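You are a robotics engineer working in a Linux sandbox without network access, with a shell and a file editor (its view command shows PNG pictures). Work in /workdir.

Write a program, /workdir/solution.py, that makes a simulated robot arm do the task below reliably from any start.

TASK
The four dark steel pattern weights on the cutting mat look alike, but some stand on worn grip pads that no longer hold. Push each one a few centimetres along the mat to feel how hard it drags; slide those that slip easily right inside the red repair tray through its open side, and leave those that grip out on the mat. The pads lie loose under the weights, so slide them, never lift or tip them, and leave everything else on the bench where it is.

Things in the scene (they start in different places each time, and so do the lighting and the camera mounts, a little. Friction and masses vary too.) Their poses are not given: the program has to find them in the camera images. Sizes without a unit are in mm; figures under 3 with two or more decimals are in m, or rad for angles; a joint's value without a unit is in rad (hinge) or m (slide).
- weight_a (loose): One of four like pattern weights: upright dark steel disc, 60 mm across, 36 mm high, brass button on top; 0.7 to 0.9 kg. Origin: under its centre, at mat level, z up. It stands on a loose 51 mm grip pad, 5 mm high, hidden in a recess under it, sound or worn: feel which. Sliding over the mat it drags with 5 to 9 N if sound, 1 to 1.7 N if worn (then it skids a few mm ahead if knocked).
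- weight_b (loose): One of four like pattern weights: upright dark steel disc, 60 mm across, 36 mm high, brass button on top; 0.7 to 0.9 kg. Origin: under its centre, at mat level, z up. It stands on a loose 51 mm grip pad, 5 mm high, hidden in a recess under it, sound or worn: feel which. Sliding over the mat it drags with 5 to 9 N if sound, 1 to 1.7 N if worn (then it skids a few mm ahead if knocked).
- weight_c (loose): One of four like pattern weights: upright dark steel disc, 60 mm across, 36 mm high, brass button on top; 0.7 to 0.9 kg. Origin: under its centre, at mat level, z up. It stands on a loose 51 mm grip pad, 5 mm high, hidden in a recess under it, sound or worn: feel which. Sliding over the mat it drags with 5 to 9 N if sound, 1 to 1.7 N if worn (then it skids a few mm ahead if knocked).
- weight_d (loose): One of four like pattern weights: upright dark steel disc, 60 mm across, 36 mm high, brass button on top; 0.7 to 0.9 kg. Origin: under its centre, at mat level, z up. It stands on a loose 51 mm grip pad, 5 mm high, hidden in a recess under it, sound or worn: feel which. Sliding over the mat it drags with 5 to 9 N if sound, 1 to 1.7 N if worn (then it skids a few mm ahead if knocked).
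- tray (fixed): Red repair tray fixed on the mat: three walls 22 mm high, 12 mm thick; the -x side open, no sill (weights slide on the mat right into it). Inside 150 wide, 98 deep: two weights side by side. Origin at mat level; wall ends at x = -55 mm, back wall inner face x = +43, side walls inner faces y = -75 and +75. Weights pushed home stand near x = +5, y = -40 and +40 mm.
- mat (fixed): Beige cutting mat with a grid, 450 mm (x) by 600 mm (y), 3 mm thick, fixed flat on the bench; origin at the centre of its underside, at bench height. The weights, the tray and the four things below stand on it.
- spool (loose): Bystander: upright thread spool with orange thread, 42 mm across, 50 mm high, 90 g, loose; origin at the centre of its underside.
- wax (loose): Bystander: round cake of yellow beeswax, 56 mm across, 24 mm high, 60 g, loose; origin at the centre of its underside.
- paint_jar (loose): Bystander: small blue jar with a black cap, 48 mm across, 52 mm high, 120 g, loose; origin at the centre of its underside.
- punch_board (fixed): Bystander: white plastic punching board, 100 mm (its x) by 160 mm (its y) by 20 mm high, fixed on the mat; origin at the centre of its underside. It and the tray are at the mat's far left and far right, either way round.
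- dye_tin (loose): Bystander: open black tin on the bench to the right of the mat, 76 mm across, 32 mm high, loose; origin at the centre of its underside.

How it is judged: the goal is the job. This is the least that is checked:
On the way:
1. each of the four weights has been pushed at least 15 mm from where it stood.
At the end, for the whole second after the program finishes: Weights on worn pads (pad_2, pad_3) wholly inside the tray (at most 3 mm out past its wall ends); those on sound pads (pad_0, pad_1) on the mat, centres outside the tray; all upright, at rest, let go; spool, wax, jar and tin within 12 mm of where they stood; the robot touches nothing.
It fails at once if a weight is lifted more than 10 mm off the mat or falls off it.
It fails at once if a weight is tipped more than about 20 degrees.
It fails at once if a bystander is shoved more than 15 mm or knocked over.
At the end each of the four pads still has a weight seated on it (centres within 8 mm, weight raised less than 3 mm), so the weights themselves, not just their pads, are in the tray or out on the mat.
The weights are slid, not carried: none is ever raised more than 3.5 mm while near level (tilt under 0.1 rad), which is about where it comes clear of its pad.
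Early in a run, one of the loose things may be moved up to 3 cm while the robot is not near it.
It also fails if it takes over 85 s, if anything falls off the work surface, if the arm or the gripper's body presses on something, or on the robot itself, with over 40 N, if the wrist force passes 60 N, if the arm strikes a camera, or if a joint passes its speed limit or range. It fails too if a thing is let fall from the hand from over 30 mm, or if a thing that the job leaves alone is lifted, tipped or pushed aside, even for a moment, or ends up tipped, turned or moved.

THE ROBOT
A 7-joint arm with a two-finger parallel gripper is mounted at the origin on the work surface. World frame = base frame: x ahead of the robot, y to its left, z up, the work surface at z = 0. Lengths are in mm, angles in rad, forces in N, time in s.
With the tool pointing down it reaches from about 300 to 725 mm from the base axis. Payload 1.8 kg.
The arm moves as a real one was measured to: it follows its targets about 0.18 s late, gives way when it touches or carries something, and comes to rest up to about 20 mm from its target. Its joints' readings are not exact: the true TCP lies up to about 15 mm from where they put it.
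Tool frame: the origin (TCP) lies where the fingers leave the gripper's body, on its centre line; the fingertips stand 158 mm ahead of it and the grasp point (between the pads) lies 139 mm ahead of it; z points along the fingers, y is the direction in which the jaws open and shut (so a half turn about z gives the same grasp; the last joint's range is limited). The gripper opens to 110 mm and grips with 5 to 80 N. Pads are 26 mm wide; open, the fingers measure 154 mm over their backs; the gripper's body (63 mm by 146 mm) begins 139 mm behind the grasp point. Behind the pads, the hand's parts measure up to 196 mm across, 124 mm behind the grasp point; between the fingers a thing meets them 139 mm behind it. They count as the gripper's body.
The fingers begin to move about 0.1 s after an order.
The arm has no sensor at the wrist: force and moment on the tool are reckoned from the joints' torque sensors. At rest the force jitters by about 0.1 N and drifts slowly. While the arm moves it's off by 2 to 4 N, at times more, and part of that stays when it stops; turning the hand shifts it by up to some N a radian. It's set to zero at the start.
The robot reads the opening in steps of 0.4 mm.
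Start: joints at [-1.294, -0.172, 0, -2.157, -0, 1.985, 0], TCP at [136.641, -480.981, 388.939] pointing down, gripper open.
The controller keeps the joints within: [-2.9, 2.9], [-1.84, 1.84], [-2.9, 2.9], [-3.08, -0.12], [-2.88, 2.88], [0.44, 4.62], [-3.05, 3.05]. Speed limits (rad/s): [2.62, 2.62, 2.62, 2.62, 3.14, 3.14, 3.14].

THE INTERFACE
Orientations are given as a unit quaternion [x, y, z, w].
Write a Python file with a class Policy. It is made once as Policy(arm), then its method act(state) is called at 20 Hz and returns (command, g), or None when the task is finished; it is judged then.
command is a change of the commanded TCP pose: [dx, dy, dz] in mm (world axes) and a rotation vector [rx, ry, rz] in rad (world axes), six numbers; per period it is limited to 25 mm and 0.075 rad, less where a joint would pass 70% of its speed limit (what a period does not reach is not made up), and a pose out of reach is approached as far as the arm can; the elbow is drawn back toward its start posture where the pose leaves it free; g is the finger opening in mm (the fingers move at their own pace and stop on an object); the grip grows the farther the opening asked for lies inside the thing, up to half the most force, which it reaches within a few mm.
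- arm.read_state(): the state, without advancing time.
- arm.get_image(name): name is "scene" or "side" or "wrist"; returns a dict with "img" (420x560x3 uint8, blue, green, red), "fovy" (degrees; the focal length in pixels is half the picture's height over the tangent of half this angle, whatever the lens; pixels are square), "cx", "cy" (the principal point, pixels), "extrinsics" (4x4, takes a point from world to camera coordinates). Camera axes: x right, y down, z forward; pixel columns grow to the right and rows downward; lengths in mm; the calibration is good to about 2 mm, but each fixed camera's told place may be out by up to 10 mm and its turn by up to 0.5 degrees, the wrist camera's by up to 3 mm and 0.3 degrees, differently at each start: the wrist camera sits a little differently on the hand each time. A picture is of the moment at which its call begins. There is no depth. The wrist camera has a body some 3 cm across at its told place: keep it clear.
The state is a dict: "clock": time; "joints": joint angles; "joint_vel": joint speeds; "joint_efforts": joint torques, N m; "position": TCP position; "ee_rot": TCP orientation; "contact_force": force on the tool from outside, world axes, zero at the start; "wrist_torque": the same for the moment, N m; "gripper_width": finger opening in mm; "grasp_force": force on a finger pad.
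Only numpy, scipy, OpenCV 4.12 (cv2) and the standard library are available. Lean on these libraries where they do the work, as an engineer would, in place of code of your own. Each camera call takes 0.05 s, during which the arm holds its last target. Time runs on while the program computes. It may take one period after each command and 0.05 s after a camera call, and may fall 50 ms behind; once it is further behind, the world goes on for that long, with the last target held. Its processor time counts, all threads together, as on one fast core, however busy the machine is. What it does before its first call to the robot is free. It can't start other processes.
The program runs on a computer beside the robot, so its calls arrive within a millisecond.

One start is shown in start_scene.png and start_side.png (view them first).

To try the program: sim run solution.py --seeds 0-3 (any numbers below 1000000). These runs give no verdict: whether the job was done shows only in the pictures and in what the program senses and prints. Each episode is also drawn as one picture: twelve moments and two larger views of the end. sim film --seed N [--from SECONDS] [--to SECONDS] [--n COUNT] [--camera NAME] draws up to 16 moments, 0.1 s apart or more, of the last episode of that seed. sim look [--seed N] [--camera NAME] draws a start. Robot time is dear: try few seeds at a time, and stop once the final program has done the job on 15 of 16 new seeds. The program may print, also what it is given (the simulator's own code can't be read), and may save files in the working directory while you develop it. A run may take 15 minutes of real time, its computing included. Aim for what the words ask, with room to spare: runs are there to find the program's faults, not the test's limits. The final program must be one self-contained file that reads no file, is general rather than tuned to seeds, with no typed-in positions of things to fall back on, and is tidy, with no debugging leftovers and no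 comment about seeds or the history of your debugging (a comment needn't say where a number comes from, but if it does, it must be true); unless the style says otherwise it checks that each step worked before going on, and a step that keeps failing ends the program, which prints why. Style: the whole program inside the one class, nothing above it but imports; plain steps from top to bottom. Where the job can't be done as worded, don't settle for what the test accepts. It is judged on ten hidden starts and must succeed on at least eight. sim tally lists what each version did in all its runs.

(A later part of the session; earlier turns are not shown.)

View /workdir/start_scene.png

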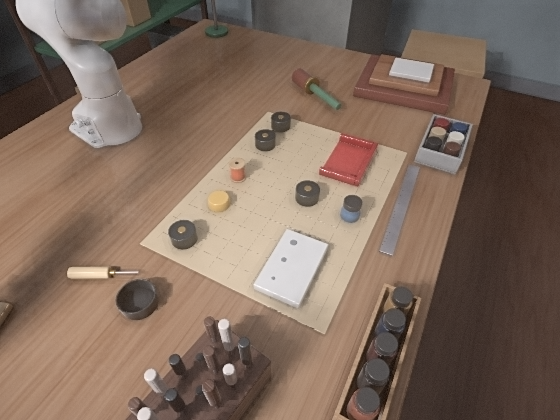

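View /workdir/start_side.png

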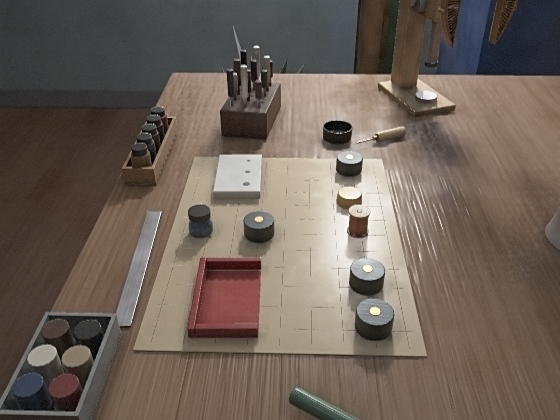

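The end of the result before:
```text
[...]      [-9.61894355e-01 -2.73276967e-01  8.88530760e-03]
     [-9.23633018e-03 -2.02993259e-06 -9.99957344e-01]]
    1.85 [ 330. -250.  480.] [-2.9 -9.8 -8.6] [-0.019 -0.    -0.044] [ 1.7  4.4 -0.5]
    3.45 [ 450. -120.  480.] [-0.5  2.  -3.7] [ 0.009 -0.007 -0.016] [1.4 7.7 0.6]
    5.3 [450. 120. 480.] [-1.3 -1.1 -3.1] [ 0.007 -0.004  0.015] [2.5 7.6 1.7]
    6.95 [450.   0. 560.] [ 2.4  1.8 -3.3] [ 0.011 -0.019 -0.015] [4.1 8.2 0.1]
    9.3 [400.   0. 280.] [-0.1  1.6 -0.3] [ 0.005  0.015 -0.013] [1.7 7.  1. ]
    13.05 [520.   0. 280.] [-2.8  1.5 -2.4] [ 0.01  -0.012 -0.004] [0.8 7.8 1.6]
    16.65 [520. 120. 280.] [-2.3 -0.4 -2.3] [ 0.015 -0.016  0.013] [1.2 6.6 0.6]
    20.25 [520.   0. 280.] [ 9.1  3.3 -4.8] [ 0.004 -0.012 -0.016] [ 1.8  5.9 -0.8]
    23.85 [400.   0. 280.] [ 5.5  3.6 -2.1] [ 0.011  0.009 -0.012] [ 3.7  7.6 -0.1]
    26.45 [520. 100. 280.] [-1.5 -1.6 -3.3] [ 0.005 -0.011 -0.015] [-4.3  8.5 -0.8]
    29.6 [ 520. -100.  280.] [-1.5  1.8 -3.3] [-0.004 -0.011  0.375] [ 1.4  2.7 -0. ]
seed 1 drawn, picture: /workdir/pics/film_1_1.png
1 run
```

```bash
cd /workdir; python3 -c "import matplotlib; print(matplotlib.__version__)"; cat > dev/v1.py <<'E'
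import pickle,numpy as np,cv2
from scipy.spatial.transform import Rotation as R
np.set_printoptions(precision=3,suppress=True,linewidth=170)
log,ims=pickle.load(open('dev/ex1.pkl','rb'))
W=[]
for tag,n,st,im in ims:
    E=np.array(im['extrinsics']);C=np.linalg.inv(E)
    if n=='wrist':
        T=np.eye(4);T[:3,:3]=R.from_quat(st['ee_rot']).as_matrix();T[:3,3]=st['position']
        print(tag,im['fovy'],im['cx'],im['cy']);print((np.linalg.inv(T)@C)[:3]); W.append(im['img'])
    elif tag=='start': print(n,im['fovy'],im['cx'],im['cy'],C)
cv2.imwrite('m.png',np.vstack([np.hstack(W[1:4]),np.hstack(W[4:7])]))
for st,p,q in log[::3]:
    print(round(st['clock'],2),p.round(),(st['position']-p).round(1),st['contact_force'].round(1),st['wrist_torque'].round(2),st['joint_vel'].round(2))
E
python3 dev/v1.py
```

View /workdir/m.png

View /workdir/pics/film_1_1.png

```text
scene 60.04307429665862 273.64757702536383 213.61330281788295 [[   0.895    0.323   -0.307  849.564]
 [   0.446   -0.636    0.63  -605.245]
 [   0.008   -0.701   -0.713  639.791]
 [   0.       0.       0.       1.   ]]
side 40.73881311800527 282.4532214447863 208.25591148644128 [[ -0.999  -0.006   0.039 547.572]
 [ -0.036   0.562  -0.826 879.751]
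 [ -0.017  -0.827  -0.562 683.202]
 [  0.      0.      0.      1.   ]]
start 60.69575986640417 272.9844912831474 211.62651669033346
[[  0.001  -0.975  -0.224  74.247]
 [  1.      0.001   0.001  -4.792]
 [ -0.     -0.224   0.975 -62.822]]
a 60.69575986640417 272.9844912831474 211.62651669033346
[[  0.001  -0.975  -0.224  74.249]
 [  1.      0.001   0.001  -4.797]
 [ -0.     -0.224   0.975 -62.826]]
b 60.69575986640417 272.9844912831474 211.62651669033346
[[  0.001  -0.975  -0.224  74.247]
 [  1.      0.001   0.001  -4.792]
 [ -0.     -0.224   0.975 -62.821]]
c 60.69575986640417 272.9844912831474 211.62651669033346
[[  0.001  -0.975  -0.224  74.248]
 [  1.      0.001   0.001  -4.789]
 [ -0.     -0.224   0.975 -62.823]]
d 60.69575986640417 272.9844912831474 211.62651669033346
[[  0.001  -0.975  -0.224  74.247]
 [  1.      0.001   0.001  -4.792]
 [ -0.     -0.224   0.975 -62.824]]
e 60.69575986640417 272.9844912831474 211.62651669033346
[[  0.001  -0.975  -0.224  74.243]
 [  1.      0.001   0.001  -4.792]
 [ -0.     -0.224   0.975 -62.823]]
f 60.69575986640417 272.9844912831474 211.62651669033346
[[  0.001  -0.975  -0.224  74.246]
 [  1.      0.001   0.001  -4.791]
 [ -0.     -0.224   0.975 -62.823]]
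0.0 [ 137. -481.  384.] [-0.6 -0.7 -0.3] [0. 0. 0.] [ 0.01 -0.01  0.  ] [-0.  0.  0.  0.  0.  0.  0.]
0.4 [ 145. -472.  388.] [-8.3 -9.9 -4.1] [-0.2  0.1  0. ] [-0.    0.03  0.01] [-0. -0.  0.  0. -0. -0.  0.]
0.55 [ 161. -453.  396.] [-20.7 -27.5 -11.7] [-1.3 -0.8 -0.3] [-0.05  0.13 -0.03] [ 0.05 -0.01  0.05  0.    0.    0.   -0.01]
0.7 [ 182. -428.  406.] [-28.8 -46.9 -19.5] [-1.1 -1.5 -2.1] [-0.03  0.11 -0.04] [ 0.16 -0.14  0.12 -0.07  0.   -0.06 -0.07]
0.85 [ 207. -398.  419.] [-32.3 -58.7 -24.1] [ 0.6 -0.7  0.5] [-0.16  0.01  0.08] [ 0.24 -0.31  0.18 -0.13  0.03 -0.19 -0.1 ]
1.0 [ 233. -366.  432.] [-32.8 -62.8 -24.2] [0.2 0.5 0.7] [-0.08 -0.04  0.05] [ 0.31 -0.41  0.2  -0.14  0.09 -0.25 -0.13]
1.15 [ 260. -334.  445.] [-31.7 -61.2 -22. ] [ 1.4  1.9 -1.4] [ 0.17 -0.03  0.16] [ 0.35 -0.4   0.21 -0.11  0.11 -0.26 -0.13]
1.3 [ 285. -304.  458.] [-29.2 -55.7 -19.3] [1.3 3.  1.9] [-0.01 -0.11  0.17] [ 0.38 -0.33  0.2  -0.04  0.11 -0.25 -0.11]
1.45 [ 306. -278.  468.] [-24.7 -47.  -16.5] [ 2.4  2.8 -0.2] [ 0.2  -0.09  0.22] [ 0.38 -0.23  0.18  0.    0.1  -0.19 -0.08]
1.6 [ 322. -260.  476.] [-18.6 -34.9 -14.9] [ 3.2  3.3 -0.4] [ 0.23 -0.11  0.31] [ 0.35 -0.16  0.13  0.    0.07 -0.12 -0.05]
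1.75 [ 329. -251.  480.] [-10.1 -20.1 -12.2] [ 1.9  3.5 -0.3] [ 0.28 -0.07  0.22] [ 0.28 -0.07  0.07  0.05  0.03 -0.1  -0.02]
1.9 [ 333. -246.  480.] [-3.4 -9.8 -7.1] [3.4 3.3 0.4] [ 0.24 -0.13  0.31] [ 0.18 -0.    0.    0.06 -0.   -0.05 -0.  ]
2.05 [ 349. -230.  480.] [-14.  -20.8  -4.8] [2.5 3.8 0.4] [ 0.13 -0.04  0.38] [ 0.09  0.   -0.    0.01 -0.    0.   -0.1 ]
2.2 [ 372. -204.  480.] [-31.1 -37.6  -4.5] [ 1.6  2.  -1.6] [0.11 0.16 0.33] [ 0.28  0.01  0.    0.01  0.01 -0.   -0.2 ]
2.35 [ 399. -175.  480.] [-41.7 -45.8  -3.8] [ 3.   4.3 -1. ] [0.16 0.12 0.52] [ 0.43  0.07  0.09  0.08  0.04  0.   -0.23]
2.5 [ 424. -148.  480.] [-42.5 -42.8  -3. ] [ 1.   5.4 -1. ] [0.26 0.09 0.41] [ 0.44  0.17  0.17  0.17  0.02  0.   -0.26]
2.65 [ 443. -128.  480.] [-35.6 -31.3  -2.7] [2.7 5.8 0.7] [ 0.25 -0.09  0.49] [ 0.41  0.25  0.15  0.23 -0.   -0.   -0.26]
2.8 [ 450. -120.  480.] [-21.  -13.4  -3. ] [ 2.7  8.6 -0.8] [ 0.42 -0.    0.66] [ 0.32  0.26  0.07  0.23  0.   -0.   -0.21]
2.95 [ 450. -120.  480.] [-6.3  1.4 -3.6] [1.  7.7 0.6] [ 0.35 -0.11  0.54] [ 0.16  0.18  0.    0.15  0.   -0.   -0.08]
3.1 [ 450. -120.  480.] [-0.6  4.5 -4.5] [1.6 7.8 0.5] [ 0.26 -0.08  0.62] [ 0.06  0.06 -0.05  0.05  0.    0.   -0.04]
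3.25 [ 450. -120.  480.] [-0.   2.8 -4.5] [ 2.5  7.5 -0. ] [ 0.21 -0.02  0.67] [ 0.09  0.   -0.11  0.   -0.   -0.   -0.01]
3.4 [ 450. -120.  480.] [-0.5  2.  -3.8] [1.2 7.4 0.7] [ 0.19 -0.03  0.63] [ 0.1   0.   -0.09  0.   -0.01  0.   -0.  ]
3.6 [ 450. -110.  480.] [-0.6 -7.9 -3.2] [ 2.6  8.2 -0.2] [0.22 0.01 0.73] [ 0.07  0.   -0.05 -0.   -0.01 -0.    0.  ]
3.75 [450. -82. 480.] [  0.1 -32.2  -3. ] [ 2.3  7.4 -1.6] [0.15 0.14 0.74] [ 0.12  0.   -0.01 -0.    0.   -0.    0.  ]
3.9 [450. -44. 480.] [  3.4 -56.6  -3. ] [1.3 5.4 1.4] [-0.02 -0.06  0.57] [0.3  0.   0.02 0.   0.   0.   0.28]
4.05 [450.   0. 480.] [  9.1 -70.4  -3. ] [ 2.1  5.9 -0.4] [0.05 0.02 0.63] [ 0.33 -0.03  0.21 -0.    0.01  0.    0.5 ]
4.2 [450.  44. 480.] [ 13.1 -70.1  -2.1] [ 2.2  4.9 -0.3] [ 0.15 -0.05  0.46] [ 0.36 -0.06  0.29 -0.01  0.08 -0.01  0.6 ]
4.35 [450.  82. 480.] [ 12.7 -59.8  -1.1] [ 0.6  8.3 -1.4] [0.33 0.11 0.64] [ 0.37 -0.04  0.28  0.    0.07 -0.    0.6 ]
4.5 [450. 110. 480.] [  8.9 -43.3  -1.9] [3.5 6.3 0.4] [ 0.3  -0.1   0.48] [ 0.34 -0.    0.21  0.    0.04 -0.    0.52]
4.65 [450. 120. 480.] [  3.4 -20.8  -3.4] [1.7 7.4 0.3] [ 0.36 -0.02  0.55] [ 0.28  0.    0.1   0.    0.   -0.    0.37]
4.8 [450. 120. 480.] [-0.8 -2.4 -3.7] [3.  9.  0.6] [ 0.42 -0.04  0.69] [ 0.16 -0.    0.    0.    0.    0.    0.15]
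4.95 [450. 120. 480.] [-2.   1.9 -3.3] [2.5 6.4 0.8] [ 0.26 -0.07  0.53] [ 0.11  0.01 -0.11  0.    0.    0.    0.02]
5.1 [450. 120. 480.] [-1.6 -0.1 -2.9] [2.8 6.8 1.2] [ 0.18 -0.16  0.6 ] [ 0.13  0.02 -0.16 -0.   -0.   -0.    0.  ]
5.25 [450. 120. 480.] [-1.3 -1.2 -3.1] [2.6 7.8 1.7] [ 0.17 -0.17  0.69] [ 0.14  0.02 -0.13 -0.   -0.   -0.    0.02]
5.45 [450. 113. 485.] [-1.5  6.9 -8.2] [2.2 7.  2.1] [ 0.17 -0.2   0.59] [ 0.1   0.01 -0.08  0.   -0.02  0.    0.03]
5.6 [450.  94. 497.] [ -1.1  23.9 -19.5] [0.2 8.7 0.7] [ 0.33 -0.04  0.65] [ 0.1   0.   -0.16  0.03 -0.06 -0.    0.  ]
5.75 [450.  69. 514.] [  1.5  38.2 -29.7] [2.6 7.6 0.3] [ 0.29 -0.11  0.59] [ 0.06 -0.   -0.26  0.15 -0.1  -0.16 -0.03]
5.9 [450.  42. 532.] [  3.6  43.2 -34.1] [ 1.   9.2 -0.7] [0.33 0.03 0.72] [-0.   -0.   -0.34  0.25 -0.1  -0.28 -0.26]
6.05 [450.  19. 548.] [  4.9  39.1 -32. ] [3.6 6.7 0.4] [ 0.18 -0.1   0.63] [-0.    0.   -0.36  0.3  -0.1  -0.31 -0.3 ]
6.2 [450.   3. 558.] [  4.5  28.3 -24. ] [0.2 7.8 0.1] [0.16 0.07 0.65] [-0.   -0.   -0.3   0.28 -0.08 -0.26 -0.26]
6.35 [450.   0. 560.] [  3.   12.  -11.3] [ 0.6  5.9 -0.3] [0.1  0.12 0.55] [-0.02 -0.   -0.18  0.19 -0.05 -0.17 -0.17]
6.5 [450.   0. 560.] [ 2.1  2.7 -3.4] [3.5 5.9 0.1] [0.08 0.01 0.64] [-0.    0.   -0.04  0.06 -0.01 -0.04 -0.03]
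6.65 [450.   0. 560.] [ 2.   2.  -2.4] [ 4.   7.7 -0.2] [ 0.18 -0.02  0.72] [ 0.    0.01 -0.   -0.   -0.   -0.    0.  ]
6.8 [450.   0. 560.] [ 2.2  1.9 -2.9] [ 4.   7.6 -0.1] [ 0.19 -0.05  0.7 ] [ 0.    0.01 -0.   -0.   -0.   -0.   -0.  ]
6.95 [450.   0. 559.] [ 2.6  1.8 -2.5] [4.1 8.2 0.1] [ 0.22 -0.06  0.73] [ 0.    0.   -0.    0.   -0.01  0.   -0.  ]
7.25 [448.   0. 548.] [4.6 2.2 8.6] [3.7 7.6 0.2] [ 0.23 -0.05  0.68] [ 0.01  0.    0.    0.   -0.    0.    0.  ]
7.4 [444.   0. 526.] [ 8.6  2.4 29.4] [3.8 7.1 1.6] [ 0.2  -0.15  0.65] [ 0.02 -0.   -0.01 -0.07 -0.   -0.    0.  ]
7.55 [438.   0. 495.] [12.7  2.4 47.6] [1.6 6.9 1.5] [ 0.21 -0.03  0.59] [ 0.03 -0.01 -0.02 -0.33 -0.    0.23  0.  ]
7.7 [432.   0. 459.] [19.8  2.2 57.2] [3.4 7.2 1.5] [ 0.19 -0.21  0.66] [ 0.03 -0.07 -0.02 -0.6  -0.    0.49  0.  ]
7.85 [425.   0. 420.] [24.1  2.2 60.6] [2.8 7.5 0.7] [ 0.22 -0.18  0.62] [ 0.03 -0.11 -0.01 -0.74  0.    0.6  -0.  ]
8.0 [418.   0. 381.] [24.6  2.2 60.3] [3.4 6.8 0.4] [ 0.22 -0.18  0.61] [ 0.03 -0.1  -0.01 -0.77  0.    0.66  0.  ]
8.15 [412.   0. 345.] [22.5  2.1 56.3] [2.8 8.4 0.8] [ 0.25 -0.21  0.71] [ 0.02 -0.05 -0.01 -0.74  0.    0.68 -0.  ]
8.3 [406.   0. 314.] [18.9  2.  48.2] [2.7 5.7 0.3] [ 0.16 -0.16  0.5 ] [ 0.02  0.   -0.01 -0.65  0.    0.66  0.  ]
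8.45 [402.   0. 292.] [12.7  1.8 37.1] [ 2.4  7.4 -1.3] [ 0.24 -0.03  0.64] [ 0.02  0.01 -0.01 -0.53  0.    0.56  0.  ]
8.6 [400.   0. 281.] [ 6.1  1.7 22.6] [ 1.7  7.9 -0. ] [ 0.23 -0.1   0.66] [ 0.02  0.06 -0.01 -0.36 -0.    0.42  0.  ]
8.75 [400.   0. 280.] [1.1 1.7 6.2] [ 2.2  7.8 -0.6] [ 0.26 -0.06  0.68] [ 0.01  0.07 -0.01 -0.16 -0.    0.21  0.  ]
8.9 [400.   0. 280.] [-0.5  1.7 -0.3] [1.4 7.1 1.1] [ 0.19 -0.16  0.6 ] [ 0.01  0.02 -0.01 -0.01 -0.01  0.02  0.  ]
9.05 [400.   0. 280.] [-0.2  1.6 -0.4] [1.8 7.2 0.9] [ 0.22 -0.15  0.62] [ 0.01 -0.   -0.01 -0.   -0.    0.01  0.  ]
9.2 [400.   0. 280.] [-0.1  1.6 -0.3] [1.8 6.8 1.1] [ 0.2  -0.15  0.57] [ 0.01 -0.   -0.01 -0.   -0.01  0.    0.  ]
9.5 [404.   0. 280.] [-4.1  1.6 -0.3] [1.8 6.9 1. ] [ 0.19 -0.15  0.57] [ 0.  0. -0.  0. -0.  0.  0.]
9.65 [410.   0. 280.] [-9.7  1.5 -0.1] [1.9 7.  1.6] [ 0.19 -0.16  0.59] [ 0.01  0.   -0.   -0.   -0.    0.03  0.  ]
9.8 [416.   0. 280.] [-14.3   1.5  -0. ] [0.  6.8 1.5] [ 0.18 -0.1   0.56] [ 0.01  0.04 -0.01  0.03 -0.01  0.03 -0.  ]
9.95 [422.   0. 280.] [-16.6   1.6   0.1] [ 0.4  6.3 -0.4] [0.21 0.07 0.51] [ 0.01  0.1  -0.01  0.09 -0.01  0.01 -0.  ]
10.1 [428.   0. 280.] [-16.8   1.6   0.4] [1.9 6.3 0.3] [ 0.19 -0.04  0.55] [ 0.01  0.13 -0.01  0.12 -0.01  0.01 -0.  ]
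10.25 [434.   0. 280.] [-16.6   1.5   0.2] [ 2.3  6.4 -0.8] [0.25 0.02 0.57] [ 0.01  0.14 -0.01  0.13 -0.01  0.01  0.  ]
10.4 [440.   0. 280.] [-16.4   1.5   0. ] [2.4 6.2 0.4] [ 0.18 -0.09  0.56] [ 0.01  0.13 -0.01  0.13 -0.    0.   -0.  ]
10.55 [446.   0. 280.] [-16.3   1.5  -0.1] [ 2.2  7.9 -0. ] [ 0.24 -0.06  0.68] [ 0.01  0.12 -0.01  0.12 -0.01  0.   -0.  ]
10.7 [452.   0. 280.] [-16.3   1.5  -0. ] [ 2.3  7.1 -0.8] [0.25 0.01 0.62] [ 0.01  0.12 -0.01  0.12 -0.    0.    0.  ]
10.85 [458.   0. 280.] [-16.3   1.4  -0. ] [3.3 7.6 0.2] [ 0.23 -0.09  0.68] [ 0.    0.12 -0.01  0.12 -0.    0.   -0.  ]
11.0 [464.   0. 280.] [-16.3   1.4  -0. ] [ 3.   7.4 -0.6] [ 0.24 -0.01  0.68] [ 0.01  0.12 -0.01  0.12 -0.   -0.   -0.  ]
11.15 [470.   0. 280.] [-16.2   1.4  -0.1] [ 2.8  6.5 -1.1] [0.23 0.03 0.57] [ 0.    0.12 -0.01  0.12 -0.    0.    0.  ]
11.3 [476.   0. 280.] [-16.1   1.4  -0.1] [ 2.2  5.4 -0.9] [0.19 0.02 0.5 ] [ 0.    0.12 -0.01  0.12 -0.   -0.    0.  ]
11.45 [482.   0. 280.] [-16.    1.4  -0.2] [2.6 6.  0.3] [ 0.16 -0.09  0.54] [ 0.    0.12 -0.01  0.13 -0.    0.   -0.  ]
11.6 [488.   0. 280.] [-15.8   1.4  -0.3] [ 2.4  7.1 -0.6] [ 0.23 -0.    0.62] [ 0.    0.12 -0.    0.13 -0.   -0.   -0.  ]
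11.75 [494.   0. 280.] [-15.6   1.4  -0.3] [ 2.1  7.2 -1.5] [0.25 0.09 0.63] [ 0.    0.12 -0.    0.13 -0.    0.    0.  ]
11.9 [500.   0. 280.] [-15.4   1.4  -0.5] [ 2.1  5.7 -0.7] [0.19 0.03 0.48] [ 0.    0.11 -0.    0.13 -0.   -0.    0.  ]
12.05 [506.   0. 280.] [-15.2   1.5  -0.6] [2.2 5.4 0.4] [ 0.15 -0.06  0.49] [ 0.    0.11 -0.01  0.13 -0.01  0.   -0.  ]
12.2 [512.   0. 280.] [-15.    1.5  -0.7] [ 2.1  6.7 -0.2] [ 0.21 -0.01  0.59] [ 0.    0.11 -0.01  0.13 -0.    0.    0.  ]
12.35 [518.   0. 280.] [-14.7   1.5  -0.8] [1.6 5.9 0.6] [ 0.16 -0.05  0.53] [ 0.01  0.11 -0.    0.13 -0.    0.   -0.  ]
12.5 [520.   0. 280.] [-10.4   1.5  -1. ] [1.2 7.3 1.9] [ 0.16 -0.13  0.62] [ 0.    0.11 -0.    0.13 -0.    0.    0.  ]
12.65 [520.   0. 280.] [-5.1  1.5 -1.4] [1.2 8.5 2. ] [ 0.18 -0.19  0.71] [ 0.01  0.08 -0.    0.08  0.    0.   -0.  ]
12.8 [520.   0. 280.] [-3.1  1.5 -2.2] [0.4 8.  1.4] [ 0.21 -0.09  0.64] [ 0.    0.02 -0.    0.02 -0.   -0.   -0.  ]
12.95 [520.   0. 280.] [-2.9  1.5 -2.5] [0.8 8.  1.5] [ 0.19 -0.07  0.66] [ 0.  0. -0.  0. -0. -0.  0.]
13.1 [520.   4. 280.] [-2.8 -2.5 -2.4] [0.9 7.8 1.5] [ 0.21 -0.11  0.64] [ 0. -0. -0. -0. -0. -0. -0.]
13.25 [520.  10. 280.] [-2.8 -7.6 -2.4] [1.6 8.1 1.7] [ 0.16 -0.14  0.7 ] [ 0.04 -0.   -0.    0.   -0.   -0.   -0.  ]
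13.4 [520.  16. 280.] [-2.8 -9.4 -2.4] [2.5 6.  1.6] [ 0.14 -0.14  0.53] [ 0.07  0.   -0.    0.    0.    0.    0.  ]
13.55 [520.  22. 280.] [-2.9 -9.8 -2.3] [3.4 7.9 0.6] [ 0.23 -0.09  0.71] [ 0.07  0.    0.   -0.   -0.   -0.    0.06]
13.7 [520.  28. 280.] [ -3.  -10.2  -2.2] [ 2.5  7.1 -0.5] [0.21 0.02 0.62] [ 0.06  0.    0.01  0.    0.   -0.    0.07]
13.85 [520.  34. 280.] [ -3.1 -10.4  -2.1] [ 2.7  8.1 -1.2] [0.24 0.09 0.72] [ 0.05  0.    0.03  0.   -0.   -0.    0.08]
14.0 [520.  40. 280.] [ -3.2 -10.5  -1.9] [ 2.4  7.1 -0.6] [0.23 0.03 0.64] [0.05 0.   0.03 0.   0.   0.   0.08]
14.15 [520.  46. 280.] [ -3.2 -10.5  -1.8] [2.4 7.  0.1] [ 0.19 -0.02  0.62] [ 0.05  0.    0.02  0.01  0.   -0.    0.08]
14.3 [520.  52. 280.] [ -3.2 -10.5  -1.8] [ 1.4  6.7 -0.5] [0.21 0.06 0.55] [0.05 0.01 0.02 0.01 0.   0.   0.08]
14.45 [520.  58. 280.] [ -3.2 -10.5  -1.8] [ 0.9  7.1 -1.1] [0.21 0.12 0.58] [ 0.05  0.01  0.02  0.01 -0.   -0.    0.08]
14.6 [520.  64. 280.] [ -3.2 -10.5  -1.9] [ 2.8  7.9 -0.7] [0.25 0.04 0.69] [ 0.05  0.01  0.02  0.01  0.   -0.    0.08]
14.75 [520.  70. 280.] [ -3.1 -10.6  -1.9] [2.7 6.8 0. ] [ 0.22 -0.01  0.61] [0.06 0.01 0.02 0.01 0.   0.   0.08]
14.9 [520.  76. 280.] [ -3.1 -10.6  -1.9] [ 1.6  8.2 -0.3] [0.23 0.01 0.69] [ 0.06  0.01  0.02  0.02  0.   -0.    0.08]
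15.05 [520.  82. 280.] [ -3.  -10.6  -1.9] [ 1.3  6.5 -0.3] [0.19 0.06 0.55] [ 0.06  0.01  0.02  0.02 -0.   -0.    0.08]
15.2 [520.  88. 280.] [ -3.  -10.6  -1.9] [ 2.3  5.8 -0.2] [ 0.18 -0.    0.54] [ 0.06  0.02  0.02  0.02 -0.    0.    0.07]
15.35 [520.  94. 280.] [ -2.9 -10.6  -1.9] [ 2.6  6.  -0.6] [0.19 0.05 0.53] [0.06 0.02 0.01 0.02 0.   0.   0.07]
15.5 [520. 100. 280.] [ -2.9 -10.6  -1.9] [ 3.2  5.5 -0.4] [ 0.16 -0.01  0.51] [ 0.06  0.02  0.01  0.02 -0.   -0.    0.08]
15.65 [520. 106. 280.] [ -2.8 -10.6  -1.9] [ 1.5  5.8 -1.3] [0.2  0.12 0.5 ] [0.06 0.02 0.01 0.02 0.   0.   0.08]
15.8 [520. 112. 280.] [ -2.7 -10.6  -2. ] [ 1.1  6.9 -0.8] [0.22 0.09 0.58] [ 0.06  0.02  0.01  0.03 -0.    0.    0.08]
15.95 [520. 118. 280.] [ -2.7 -10.6  -2. ] [ 0.6  6.5 -0.5] [0.19 0.06 0.55] [ 0.06  0.02  0.01  0.02 -0.    0.    0.08]
16.1 [520. 120. 280.] [-2.6 -6.6 -2. ] [1.1 5.1 1.1] [ 0.13 -0.08  0.44] [ 0.06  0.02  0.01  0.03 -0.   -0.    0.08]
16.25 [520. 120. 280.] [-2.5 -1.7 -2.1] [1.  6.7 0.8] [ 0.2  -0.03  0.53] [ 0.04  0.02  0.    0.02  0.   -0.    0.03]
16.4 [520. 120. 280.] [-2.4 -0.4 -2.3] [1.2 6.3 0.4] [ 0.18 -0.01  0.51] [-0.    0.01 -0.    0.   -0.   -0.   -0.  ]
16.55 [520. 120. 280.] [-2.3 -0.4 -2.3] [1.2 6.5 0.5] [ 0.16 -0.01  0.53] [ 0.  0. -0.  0. -0. -0.  0.]
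16.7 [520. 116. 280.] [-2.3  3.6 -2.3] [1.  6.5 0.6] [ 0.18 -0.02  0.54] [-0. -0. -0. -0.  0.  0. -0.]
16.85 [520. 110. 280.] [-2.1  8.9 -2.3] [1.1 7.7 0.7] [ 0.22 -0.04  0.62] [-0.   -0.   -0.03 -0.   -0.   -0.   -0.  ]
17.0 [520. 104. 280.] [-1.2 10.8 -2.3] [0.6 7.1 0.2] [0.21 0.02 0.56] [ 0.   -0.   -0.07 -0.   -0.01  0.   -0.  ]
17.15 [520.  98. 280.] [-0.  11.2 -2.3] [1.4 8.6 0.9] [ 0.23 -0.05  0.72] [ 0.   -0.   -0.07  0.   -0.01  0.    0.  ]
17.3 [520.  92. 280.] [ 1.1 11.9 -2.3] [1.9 7.  0.4] [ 0.19 -0.02  0.61] [ 0.   -0.   -0.06  0.   -0.01 -0.   -0.02]
17.45 [520.  86. 280.] [ 2.  13.  -2.3] [ 2.4  7.8 -0.2] [0.25 0.01 0.67] [-0.   -0.   -0.06 -0.   -0.   -0.   -0.06]
17.6 [520.  80. 280.] [ 3.  13.9 -2.3] [2.8 8.1 0.4] [ 0.24 -0.05  0.7 ] [-0.   -0.   -0.07 -0.   -0.    0.   -0.07]
17.75 [520.  74. 280.] [ 3.9 14.4 -2.3] [ 2.1  9.2 -0.5] [0.29 0.04 0.77] [-0.03  0.   -0.05  0.    0.   -0.   -0.07]
17.9 [520.  68. 280.] [ 4.8 14.4 -2.4] [2.5 8.3 0.8] [ 0.23 -0.09  0.72] [-0.03  0.   -0.04 -0.    0.   -0.   -0.08]
18.05 [520.  62. 280.] [ 5.7 14.3 -2.4] [ 1.6  7.8 -0.4] [0.25 0.06 0.66] [-0.04  0.   -0.04  0.    0.   -0.   -0.08]
18.2 [520.  56. 280.] [ 6.4 14.3 -2.5] [2.8 5.7 1.1] [ 0.15 -0.1   0.51] [-0.04  0.   -0.04 -0.   -0.   -0.   -0.07]
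18.35 [520.  50. 280.] [ 6.9 14.3 -2.8] [1.9 6.6 1.3] [ 0.17 -0.1   0.59] [-0.04 -0.   -0.04 -0.01 -0.    0.   -0.08]
18.5 [520.  44. 280.] [ 7.3 14.2 -3.2] [1.  7.2 0.4] [0.21 0.   0.58] [-0.04  0.   -0.03 -0.01 -0.    0.   -0.08]
18.65 [520.  38. 280.] [ 7.6 14.2 -3.6] [2.9 7.  0.3] [ 0.22 -0.05  0.61] [-0.04  0.   -0.03 -0.   -0.    0.   -0.08]
18.8 [520.  32. 280.] [ 7.9 14.1 -3.9] [ 3.6  6.8 -1. ] [0.23 0.03 0.63] [-0.05 -0.   -0.03 -0.01 -0.   -0.   -0.08]
18.95 [520.  26. 280.] [ 8.2 14.  -4.1] [2.9 5.1 0.1] [ 0.15 -0.04  0.47] [-0.05  0.   -0.03 -0.    0.    0.   -0.08]
19.1 [520.  20. 280.] [ 8.4 13.9 -4.3] [ 2.7  5.9 -0.2] [ 0.18 -0.01  0.53] [-0.05  0.   -0.03 -0.    0.    0.   -0.08]
19.25 [520.  14. 280.] [ 8.6 13.8 -4.5] [2.6 6.7 0.6] [ 0.18 -0.05  0.59] [-0.05 -0.   -0.03 -0.    0.   -0.   -0.08]
19.4 [520.   8. 280.] [ 8.8 13.7 -4.6] [ 4.1  6.3 -0.7] [ 0.2  -0.01  0.6 ] [-0.05  0.   -0.02 -0.   -0.    0.   -0.08]
19.55 [520.   2. 280.] [ 8.9 13.6 -4.7] [ 2.8  6.2 -0.3] [0.21 0.01 0.56] [-0.05 -0.   -0.02 -0.   -0.   -0.   -0.08]
19.7 [520.   0. 280.] [ 9.   9.5 -4.8] [0.3 6.4 0.4] [0.18 0.02 0.52] [-0.06  0.   -0.02  0.   -0.    0.   -0.08]
19.85 [520.   0. 280.] [ 9.1  4.5 -4.8] [ 1.8  5.3 -0.9] [0.15 0.07 0.5 ] [-0.04  0.    0.    0.   -0.    0.   -0.03]
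20.0 [520.   0. 280.] [ 9.1  3.3 -4.8] [ 1.9  6.  -0.7] [0.23 0.07 0.52] [ 0.  0. -0.  0.  0. -0.  0.]
20.15 [520.   0. 280.] [ 9.1  3.3 -4.8] [ 1.9  5.8 -0.8] [0.21 0.06 0.51] [ 0. -0. -0.  0. -0. -0.  0.]
20.3 [516.   0. 280.] [13.1  3.3 -4.8] [ 1.8  5.8 -0.9] [0.2  0.05 0.49] [ 0.  0. -0. -0. -0.  0.  0.]
20.45 [510.   0. 280.] [18.2  3.3 -5.2] [ 2.9  5.6 -1.1] [0.2  0.04 0.5 ] [ 0.   -0.03  0.   -0.05  0.   -0.    0.  ]
20.6 [504.   0. 280.] [20.1  3.3 -5.9] [3.1 4.8 0.9] [ 0.13 -0.13  0.46] [-0.   -0.09 -0.   -0.11  0.   -0.    0.  ]
20.75 [498.   0. 280.] [20.1  3.2 -5.9] [1.6 5.1 1.6] [ 0.13 -0.15  0.44] [-0.   -0.12 -0.   -0.13 -0.   -0.    0.  ]
20.9 [492.   0. 280.] [19.6  3.  -5.4] [ 2.7  5.6 -1.3] [0.2  0.05 0.53] [-0.01 -0.12  0.01 -0.14  0.   -0.   -0.  ]
21.05 [486.   0. 280.] [19.1  3.  -4.9] [ 2.9  5.9 -0.1] [ 0.19 -0.04  0.54] [-0.01 -0.12  0.01 -0.13 -0.    0.   -0.  ]
21.2 [480.   0. 280.] [18.7  3.1 -4.6] [ 5.   6.1 -1.4] [ 0.22 -0.02  0.61] [-0.01 -0.12  0.01 -0.13 -0.    0.    0.  ]
21.35 [474.   0. 280.] [18.3  3.2 -4.5] [ 2.6  6.8 -0. ] [ 0.21 -0.05  0.61] [-0.01 -0.11  0.01 -0.13 -0.    0.    0.  ]
21.5 [468.   0. 280.] [18.1  3.2 -4.4] [2.1 7.8 0.9] [ 0.21 -0.11  0.65] [-0.01 -0.11  0.01 -0.13 -0.    0.   -0.  ]
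21.65 [462.   0. 280.] [17.9  3.2 -4.3] [2.7 6.8 0.4] [ 0.2 -0.1  0.6] [-0.01 -0.12  0.01 -0.12 -0.    0.   -0.  ]
21.8 [456.   0. 280.] [17.6  3.2 -4.1] [3.8 7.5 0.2] [ 0.23 -0.12  0.67] [-0.01 -0.12  0.01 -0.13 -0.    0.    0.  ]
21.95 [450.   0. 280.] [17.4  3.2 -4. ] [ 1.5  6.1 -0.7] [ 0.2  -0.    0.53] [-0.01 -0.12  0.01 -0.13 -0.   -0.    0.  ]
22.1 [444.   0. 280.] [17.3  3.3 -3.9] [2.8 7.3 0.1] [ 0.21 -0.1   0.63] [-0.01 -0.12  0.01 -0.12 -0.   -0.    0.  ]
22.25 [438.   0. 280.] [17.1  3.3 -3.7] [3.2 6.2 0.5] [ 0.17 -0.14  0.58] [-0.01 -0.12  0.01 -0.12 -0.   -0.   -0.  ]
22.4 [432.   0. 280.] [17.   3.3 -3.6] [2.7 7.1 0.6] [ 0.21 -0.13  0.62] [-0.01 -0.12  0.01 -0.12 -0.    0.    0.  ]
22.55 [426.   0. 280.] [16.9  3.4 -3.6] [2.6 7.1 0.6] [ 0.19 -0.16  0.61] [-0.01 -0.12  0.01 -0.12 -0.    0.   -0.  ]
22.7 [420.   0. 280.] [16.8  3.4 -3.5] [3.  7.9 0. ] [ 0.23 -0.1   0.71] [-0.   -0.12  0.01 -0.12 -0.    0.    0.  ]
22.85 [414.   0. 280.] [16.8  3.5 -3.4] [3.6 7.2 0.4] [ 0.21 -0.16  0.65] [-0.01 -0.12  0.01 -0.12 -0.    0.    0.  ]
23.0 [408.   0. 280.] [16.8  3.5 -3.3] [1.6 8.  1.1] [ 0.2  -0.15  0.67] [-0.01 -0.12  0.01 -0.12  0.   -0.   -0.  ]
23.15 [402.   0. 280.] [16.8  3.6 -3.3] [2.6 7.9 0.5] [ 0.24 -0.13  0.68] [-0.01 -0.13  0.01 -0.12  0.    0.    0.  ]
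23.3 [400.   0. 280.] [12.9  3.6 -3.3] [3.4 7.2 1.1] [ 0.19 -0.19  0.65] [-0.01 -0.13  0.01 -0.12 -0.   -0.   -0.  ]
23.45 [400.   0. 280.] [ 7.8  3.7 -3. ] [3.3 7.5 0. ] [ 0.24 -0.05  0.68] [-0.   -0.09  0.01 -0.08 -0.    0.   -0.  ]
23.6 [400.   0. 280.] [ 5.7  3.7 -2.3] [ 3.1  8.  -0. ] [ 0.24 -0.07  0.7 ] [-0.   -0.03  0.   -0.02 -0.    0.    0.  ]
23.75 [400.   0. 280.] [ 5.5  3.7 -2.1] [ 3.4  7.9 -0.2] [ 0.24 -0.07  0.7 ] [-0.    0.    0.01 -0.    0.   -0.   -0.  ]
23.9 [401.   1. 280.] [ 4.6  2.9 -2.1] [ 3.6  7.7 -0.2] [ 0.26 -0.09  0.69] [-0.  0.  0.  0.  0.  0.  0.]
24.05 [405.   4. 280.] [ 0.3 -0.5 -2.1] [ 3.1  7.  -0.9] [ 0.23 -0.03  0.64] [ 0.    0.    0.01  0.    0.   -0.   -0.08]
24.2 [412.  10. 280.] [-7.  -5.8 -2.1] [2.6 7.6 0.2] [ 0.23 -0.09  0.66] [-0.   -0.    0.02  0.   -0.   -0.   -0.33]
24.35 [422.  19. 280.] [-16.5 -11.7  -1.9] [ 1.2  6.3 -0.2] [0.14 0.02 0.58] [ 0.07  0.01 -0.    0.02  0.    0.   -0.55]
24.5 [434.  28. 280.] [-24.2 -14.7  -0.1] [ 2.1  8.3 -0.5] [0.22 0.05 0.72] [ 0.14  0.11 -0.    0.13  0.    0.   -0.7 ]
24.65 [447.  39. 280.] [-28.3 -15.5   1.7] [1.5 8.6 0.1] [0.23 0.01 0.69] [ 0.16  0.21 -0.    0.22  0.    0.   -0.84]
24.8 [460.  50. 280.] [-30.1 -15.8   2.2] [-0.2  8.7  0.5] [0.24 0.03 0.71] [ 0.18  0.28 -0.03  0.27  0.    0.   -0.96]
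24.95 [473.  61. 280.] [-30.3 -16.4   1.8] [ 0.7 10.4 -1.6] [0.22 0.17 0.76] [ 0.16  0.3  -0.03  0.3  -0.    0.   -1.03]
25.1 [486.  72. 280.] [-29.1 -16.5   1.2] [ 0.8 10.8  0. ] [0.26 0.01 0.72] [ 0.14  0.3  -0.01  0.31  0.    0.   -1.04]
25.25 [498.  81. 280.] [-26.8 -15.7   0.6] [-2.1 11.4  0.2] [0.28 0.09 0.84] [ 0.12  0.29 -0.    0.3   0.   -0.   -1.  ]
25.4 [508.  90. 280.] [-23.2 -14.2  -0. ] [-3.6  9.2  0.6] [0.26 0.1  0.7 ] [ 0.1   0.27 -0.    0.29  0.    0.   -0.92]
25.55 [515.  96. 280.] [-18.5 -12.   -0.8] [-2.8  9.3 -1.3] [0.12 0.18 0.61] [ 0.07  0.23 -0.    0.25  0.   -0.   -0.78]
25.7 [519.  99. 280.] [-12.7  -9.1  -1.7] [-1.4 12.2  0.1] [0.29 0.07 0.56] [ 0.04  0.18  0.02  0.2   0.    0.   -0.59]
25.85 [520. 100. 280.] [-6.3 -4.9 -2.5] [-4.1 10.6 -0.6] [0.19 0.14 0.67] [ 0.01  0.12  0.03  0.13  0.   -0.01 -0.34]
26.0 [520. 100. 280.] [-2.5 -2.2 -3.3] [-3.1  9.1  0.3] [0.24 0.08 0.52] [-0.    0.05  0.01  0.05 -0.   -0.01 -0.1 ]
26.15 [520. 100. 280.] [-1.6 -1.7 -3.5] [-4.6  8.4 -0.7] [0.12 0.16 0.58] [-0.    0.    0.    0.01  0.   -0.01 -0.02]
26.3 [520. 100. 280.] [-1.5 -1.7 -3.4] [-4.2  8.5 -0.8] [0.1  0.18 0.54] [-0. -0.  0.  0.  0. -0. -0.]
26.45 [520. 100. 280.] [-1.5 -1.4 -3.3] [-4.3  8.5 -0.8] [0.1  0.17 0.55] [ 0. -0.  0. -0.  0. -0.  0.]
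26.75 [520.  96. 280.] [-1.6  2.5 -3.3] [-4.2  8.3 -0.8] [0.1  0.2  0.53] [-0.  0. -0.  0. -0. -0. -0.]
26.9 [520.  88. 280.] [-1.5  9.9 -3.3] [-4.1  9.1 -0.9] [0.13 0.21 0.55] [-0.01  0.   -0.   -0.   -0.    0.    0.26]
27.05 [520.  78. 280.] [-0.9 17.5 -3.4] [-4.2 10.4  0.6] [0.3  0.16 0.64] [-0.04  0.   -0.03 -0.   -0.   -0.    0.67]
27.2 [520.  64. 280.] [ 0.6 22.5 -3.3] [-2.9 10.7 -0.8] [0.22 0.17 0.64] [-0.08 -0.   -0.06  0.    0.   -0.    0.98]
27.35 [520.  48. 280.] [ 2.5 25.7 -3.3] [-2.9 12.   0.8] [0.34 0.1  0.84] [-0.1   0.   -0.08  0.    0.   -0.    1.22]
27.5 [520.  31. 280.] [ 4.4 28.2 -3.3] [-1.9 10.7 -1.3] [0.21 0.21 0.82] [-0.12  0.   -0.08  0.    0.   -0.    1.28]
27.65 [520.  12. 280.] [ 6.  29.9 -3.3] [-0.5 10.5  0.6] [0.3  0.02 0.82] [-0.14  0.   -0.08  0.   -0.   -0.    1.28]
27.8 [520.  -6. 280.] [ 7.2 30.6 -3.3] [1.4 9.9 0.9] [ 0.29 -0.07  0.8 ] [-0.15  0.   -0.08 -0.   -0.   -0.    1.28]
27.95 [520. -25. 280.] [ 7.6 30.2 -3.4] [ 1.7  9.1 -0.1] [0.26 0.01 0.78] [-0.16  0.   -0.08  0.   -0.   -0.    1.27]
28.1 [520. -43. 280.] [ 7.5 29.  -3.4] [2.8 8.2 0.1] [ 0.24 -0.05  0.71] [-0.16 -0.   -0.07 -0.   -0.   -0.    1.27]
28.25 [520. -59. 280.] [ 6.7 27.1 -3.3] [2.7 5.9 0.6] [ 0.16 -0.08  0.56] [-0.16  0.   -0.07 -0.   -0.   -0.    1.28]
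28.4 [520. -73. 280.] [ 5.4 24.4 -3.3] [ 3.6  4.5 -0.1] [ 0.16 -0.05  0.49] [-0.15  0.   -0.06  0.   -0.   -0.    1.31]
28.55 [520. -85. 280.] [ 3.8 21.1 -3.3] [ 2.5  3.8 -0.6] [ 0.18 -0.02  0.38] [-0.14 -0.   -0.04  0.   -0.   -0.    1.28]
28.7 [520. -94. 280.] [ 2.1 17.1 -3.3] [ 2.6  3.6 -1.7] [ 0.24 -0.01  0.34] [-0.12 -0.   -0.03 -0.    0.   -0.    1.09]
28.85 [520. -99. 280.] [ 0.5 12.1 -3.3] [ 0.8  2.9 -0.5] [ 0.12 -0.    0.15] [-0.1   0.   -0.01 -0.    0.   -0.    0.81]
29.0 [ 520. -100.  280.] [-0.7  6.3 -3.3] [2.4 3.  0.8] [ 0.02 -0.08  0.23] [-0.07  0.    0.    0.    0.    0.    0.47]
29.15 [ 520. -100.  280.] [-1.3  2.8 -3.3] [ 2.8  3.4 -0.7] [ 0.16 -0.08  0.26] [-0.02  0.   -0.   -0.    0.   -0.    0.13]
29.3 [ 520. -100.  280.] [-1.5  1.8 -3.3] [ 1.2  3.1 -0.4] [ 0.15 -0.05  0.15] [-0.01  0.    0.   -0.   -0.    0.    0.03]
29.45 [ 520. -100.  280.] [-1.6  1.7 -3.3] [ 1.2  2.5 -0.3] [ 0.12 -0.05  0.09] [-0.03  0.    0.04  0.   -0.    0.    0.01]
Traceback (most recent call last):
  File "<string>", line 1, in <module>
    import matplotlib; print(matplotlib.__version__)
    ^^^^^^^^^^^^^^^^^
ModuleNotFoundError: No module named 'matplotlib'
```

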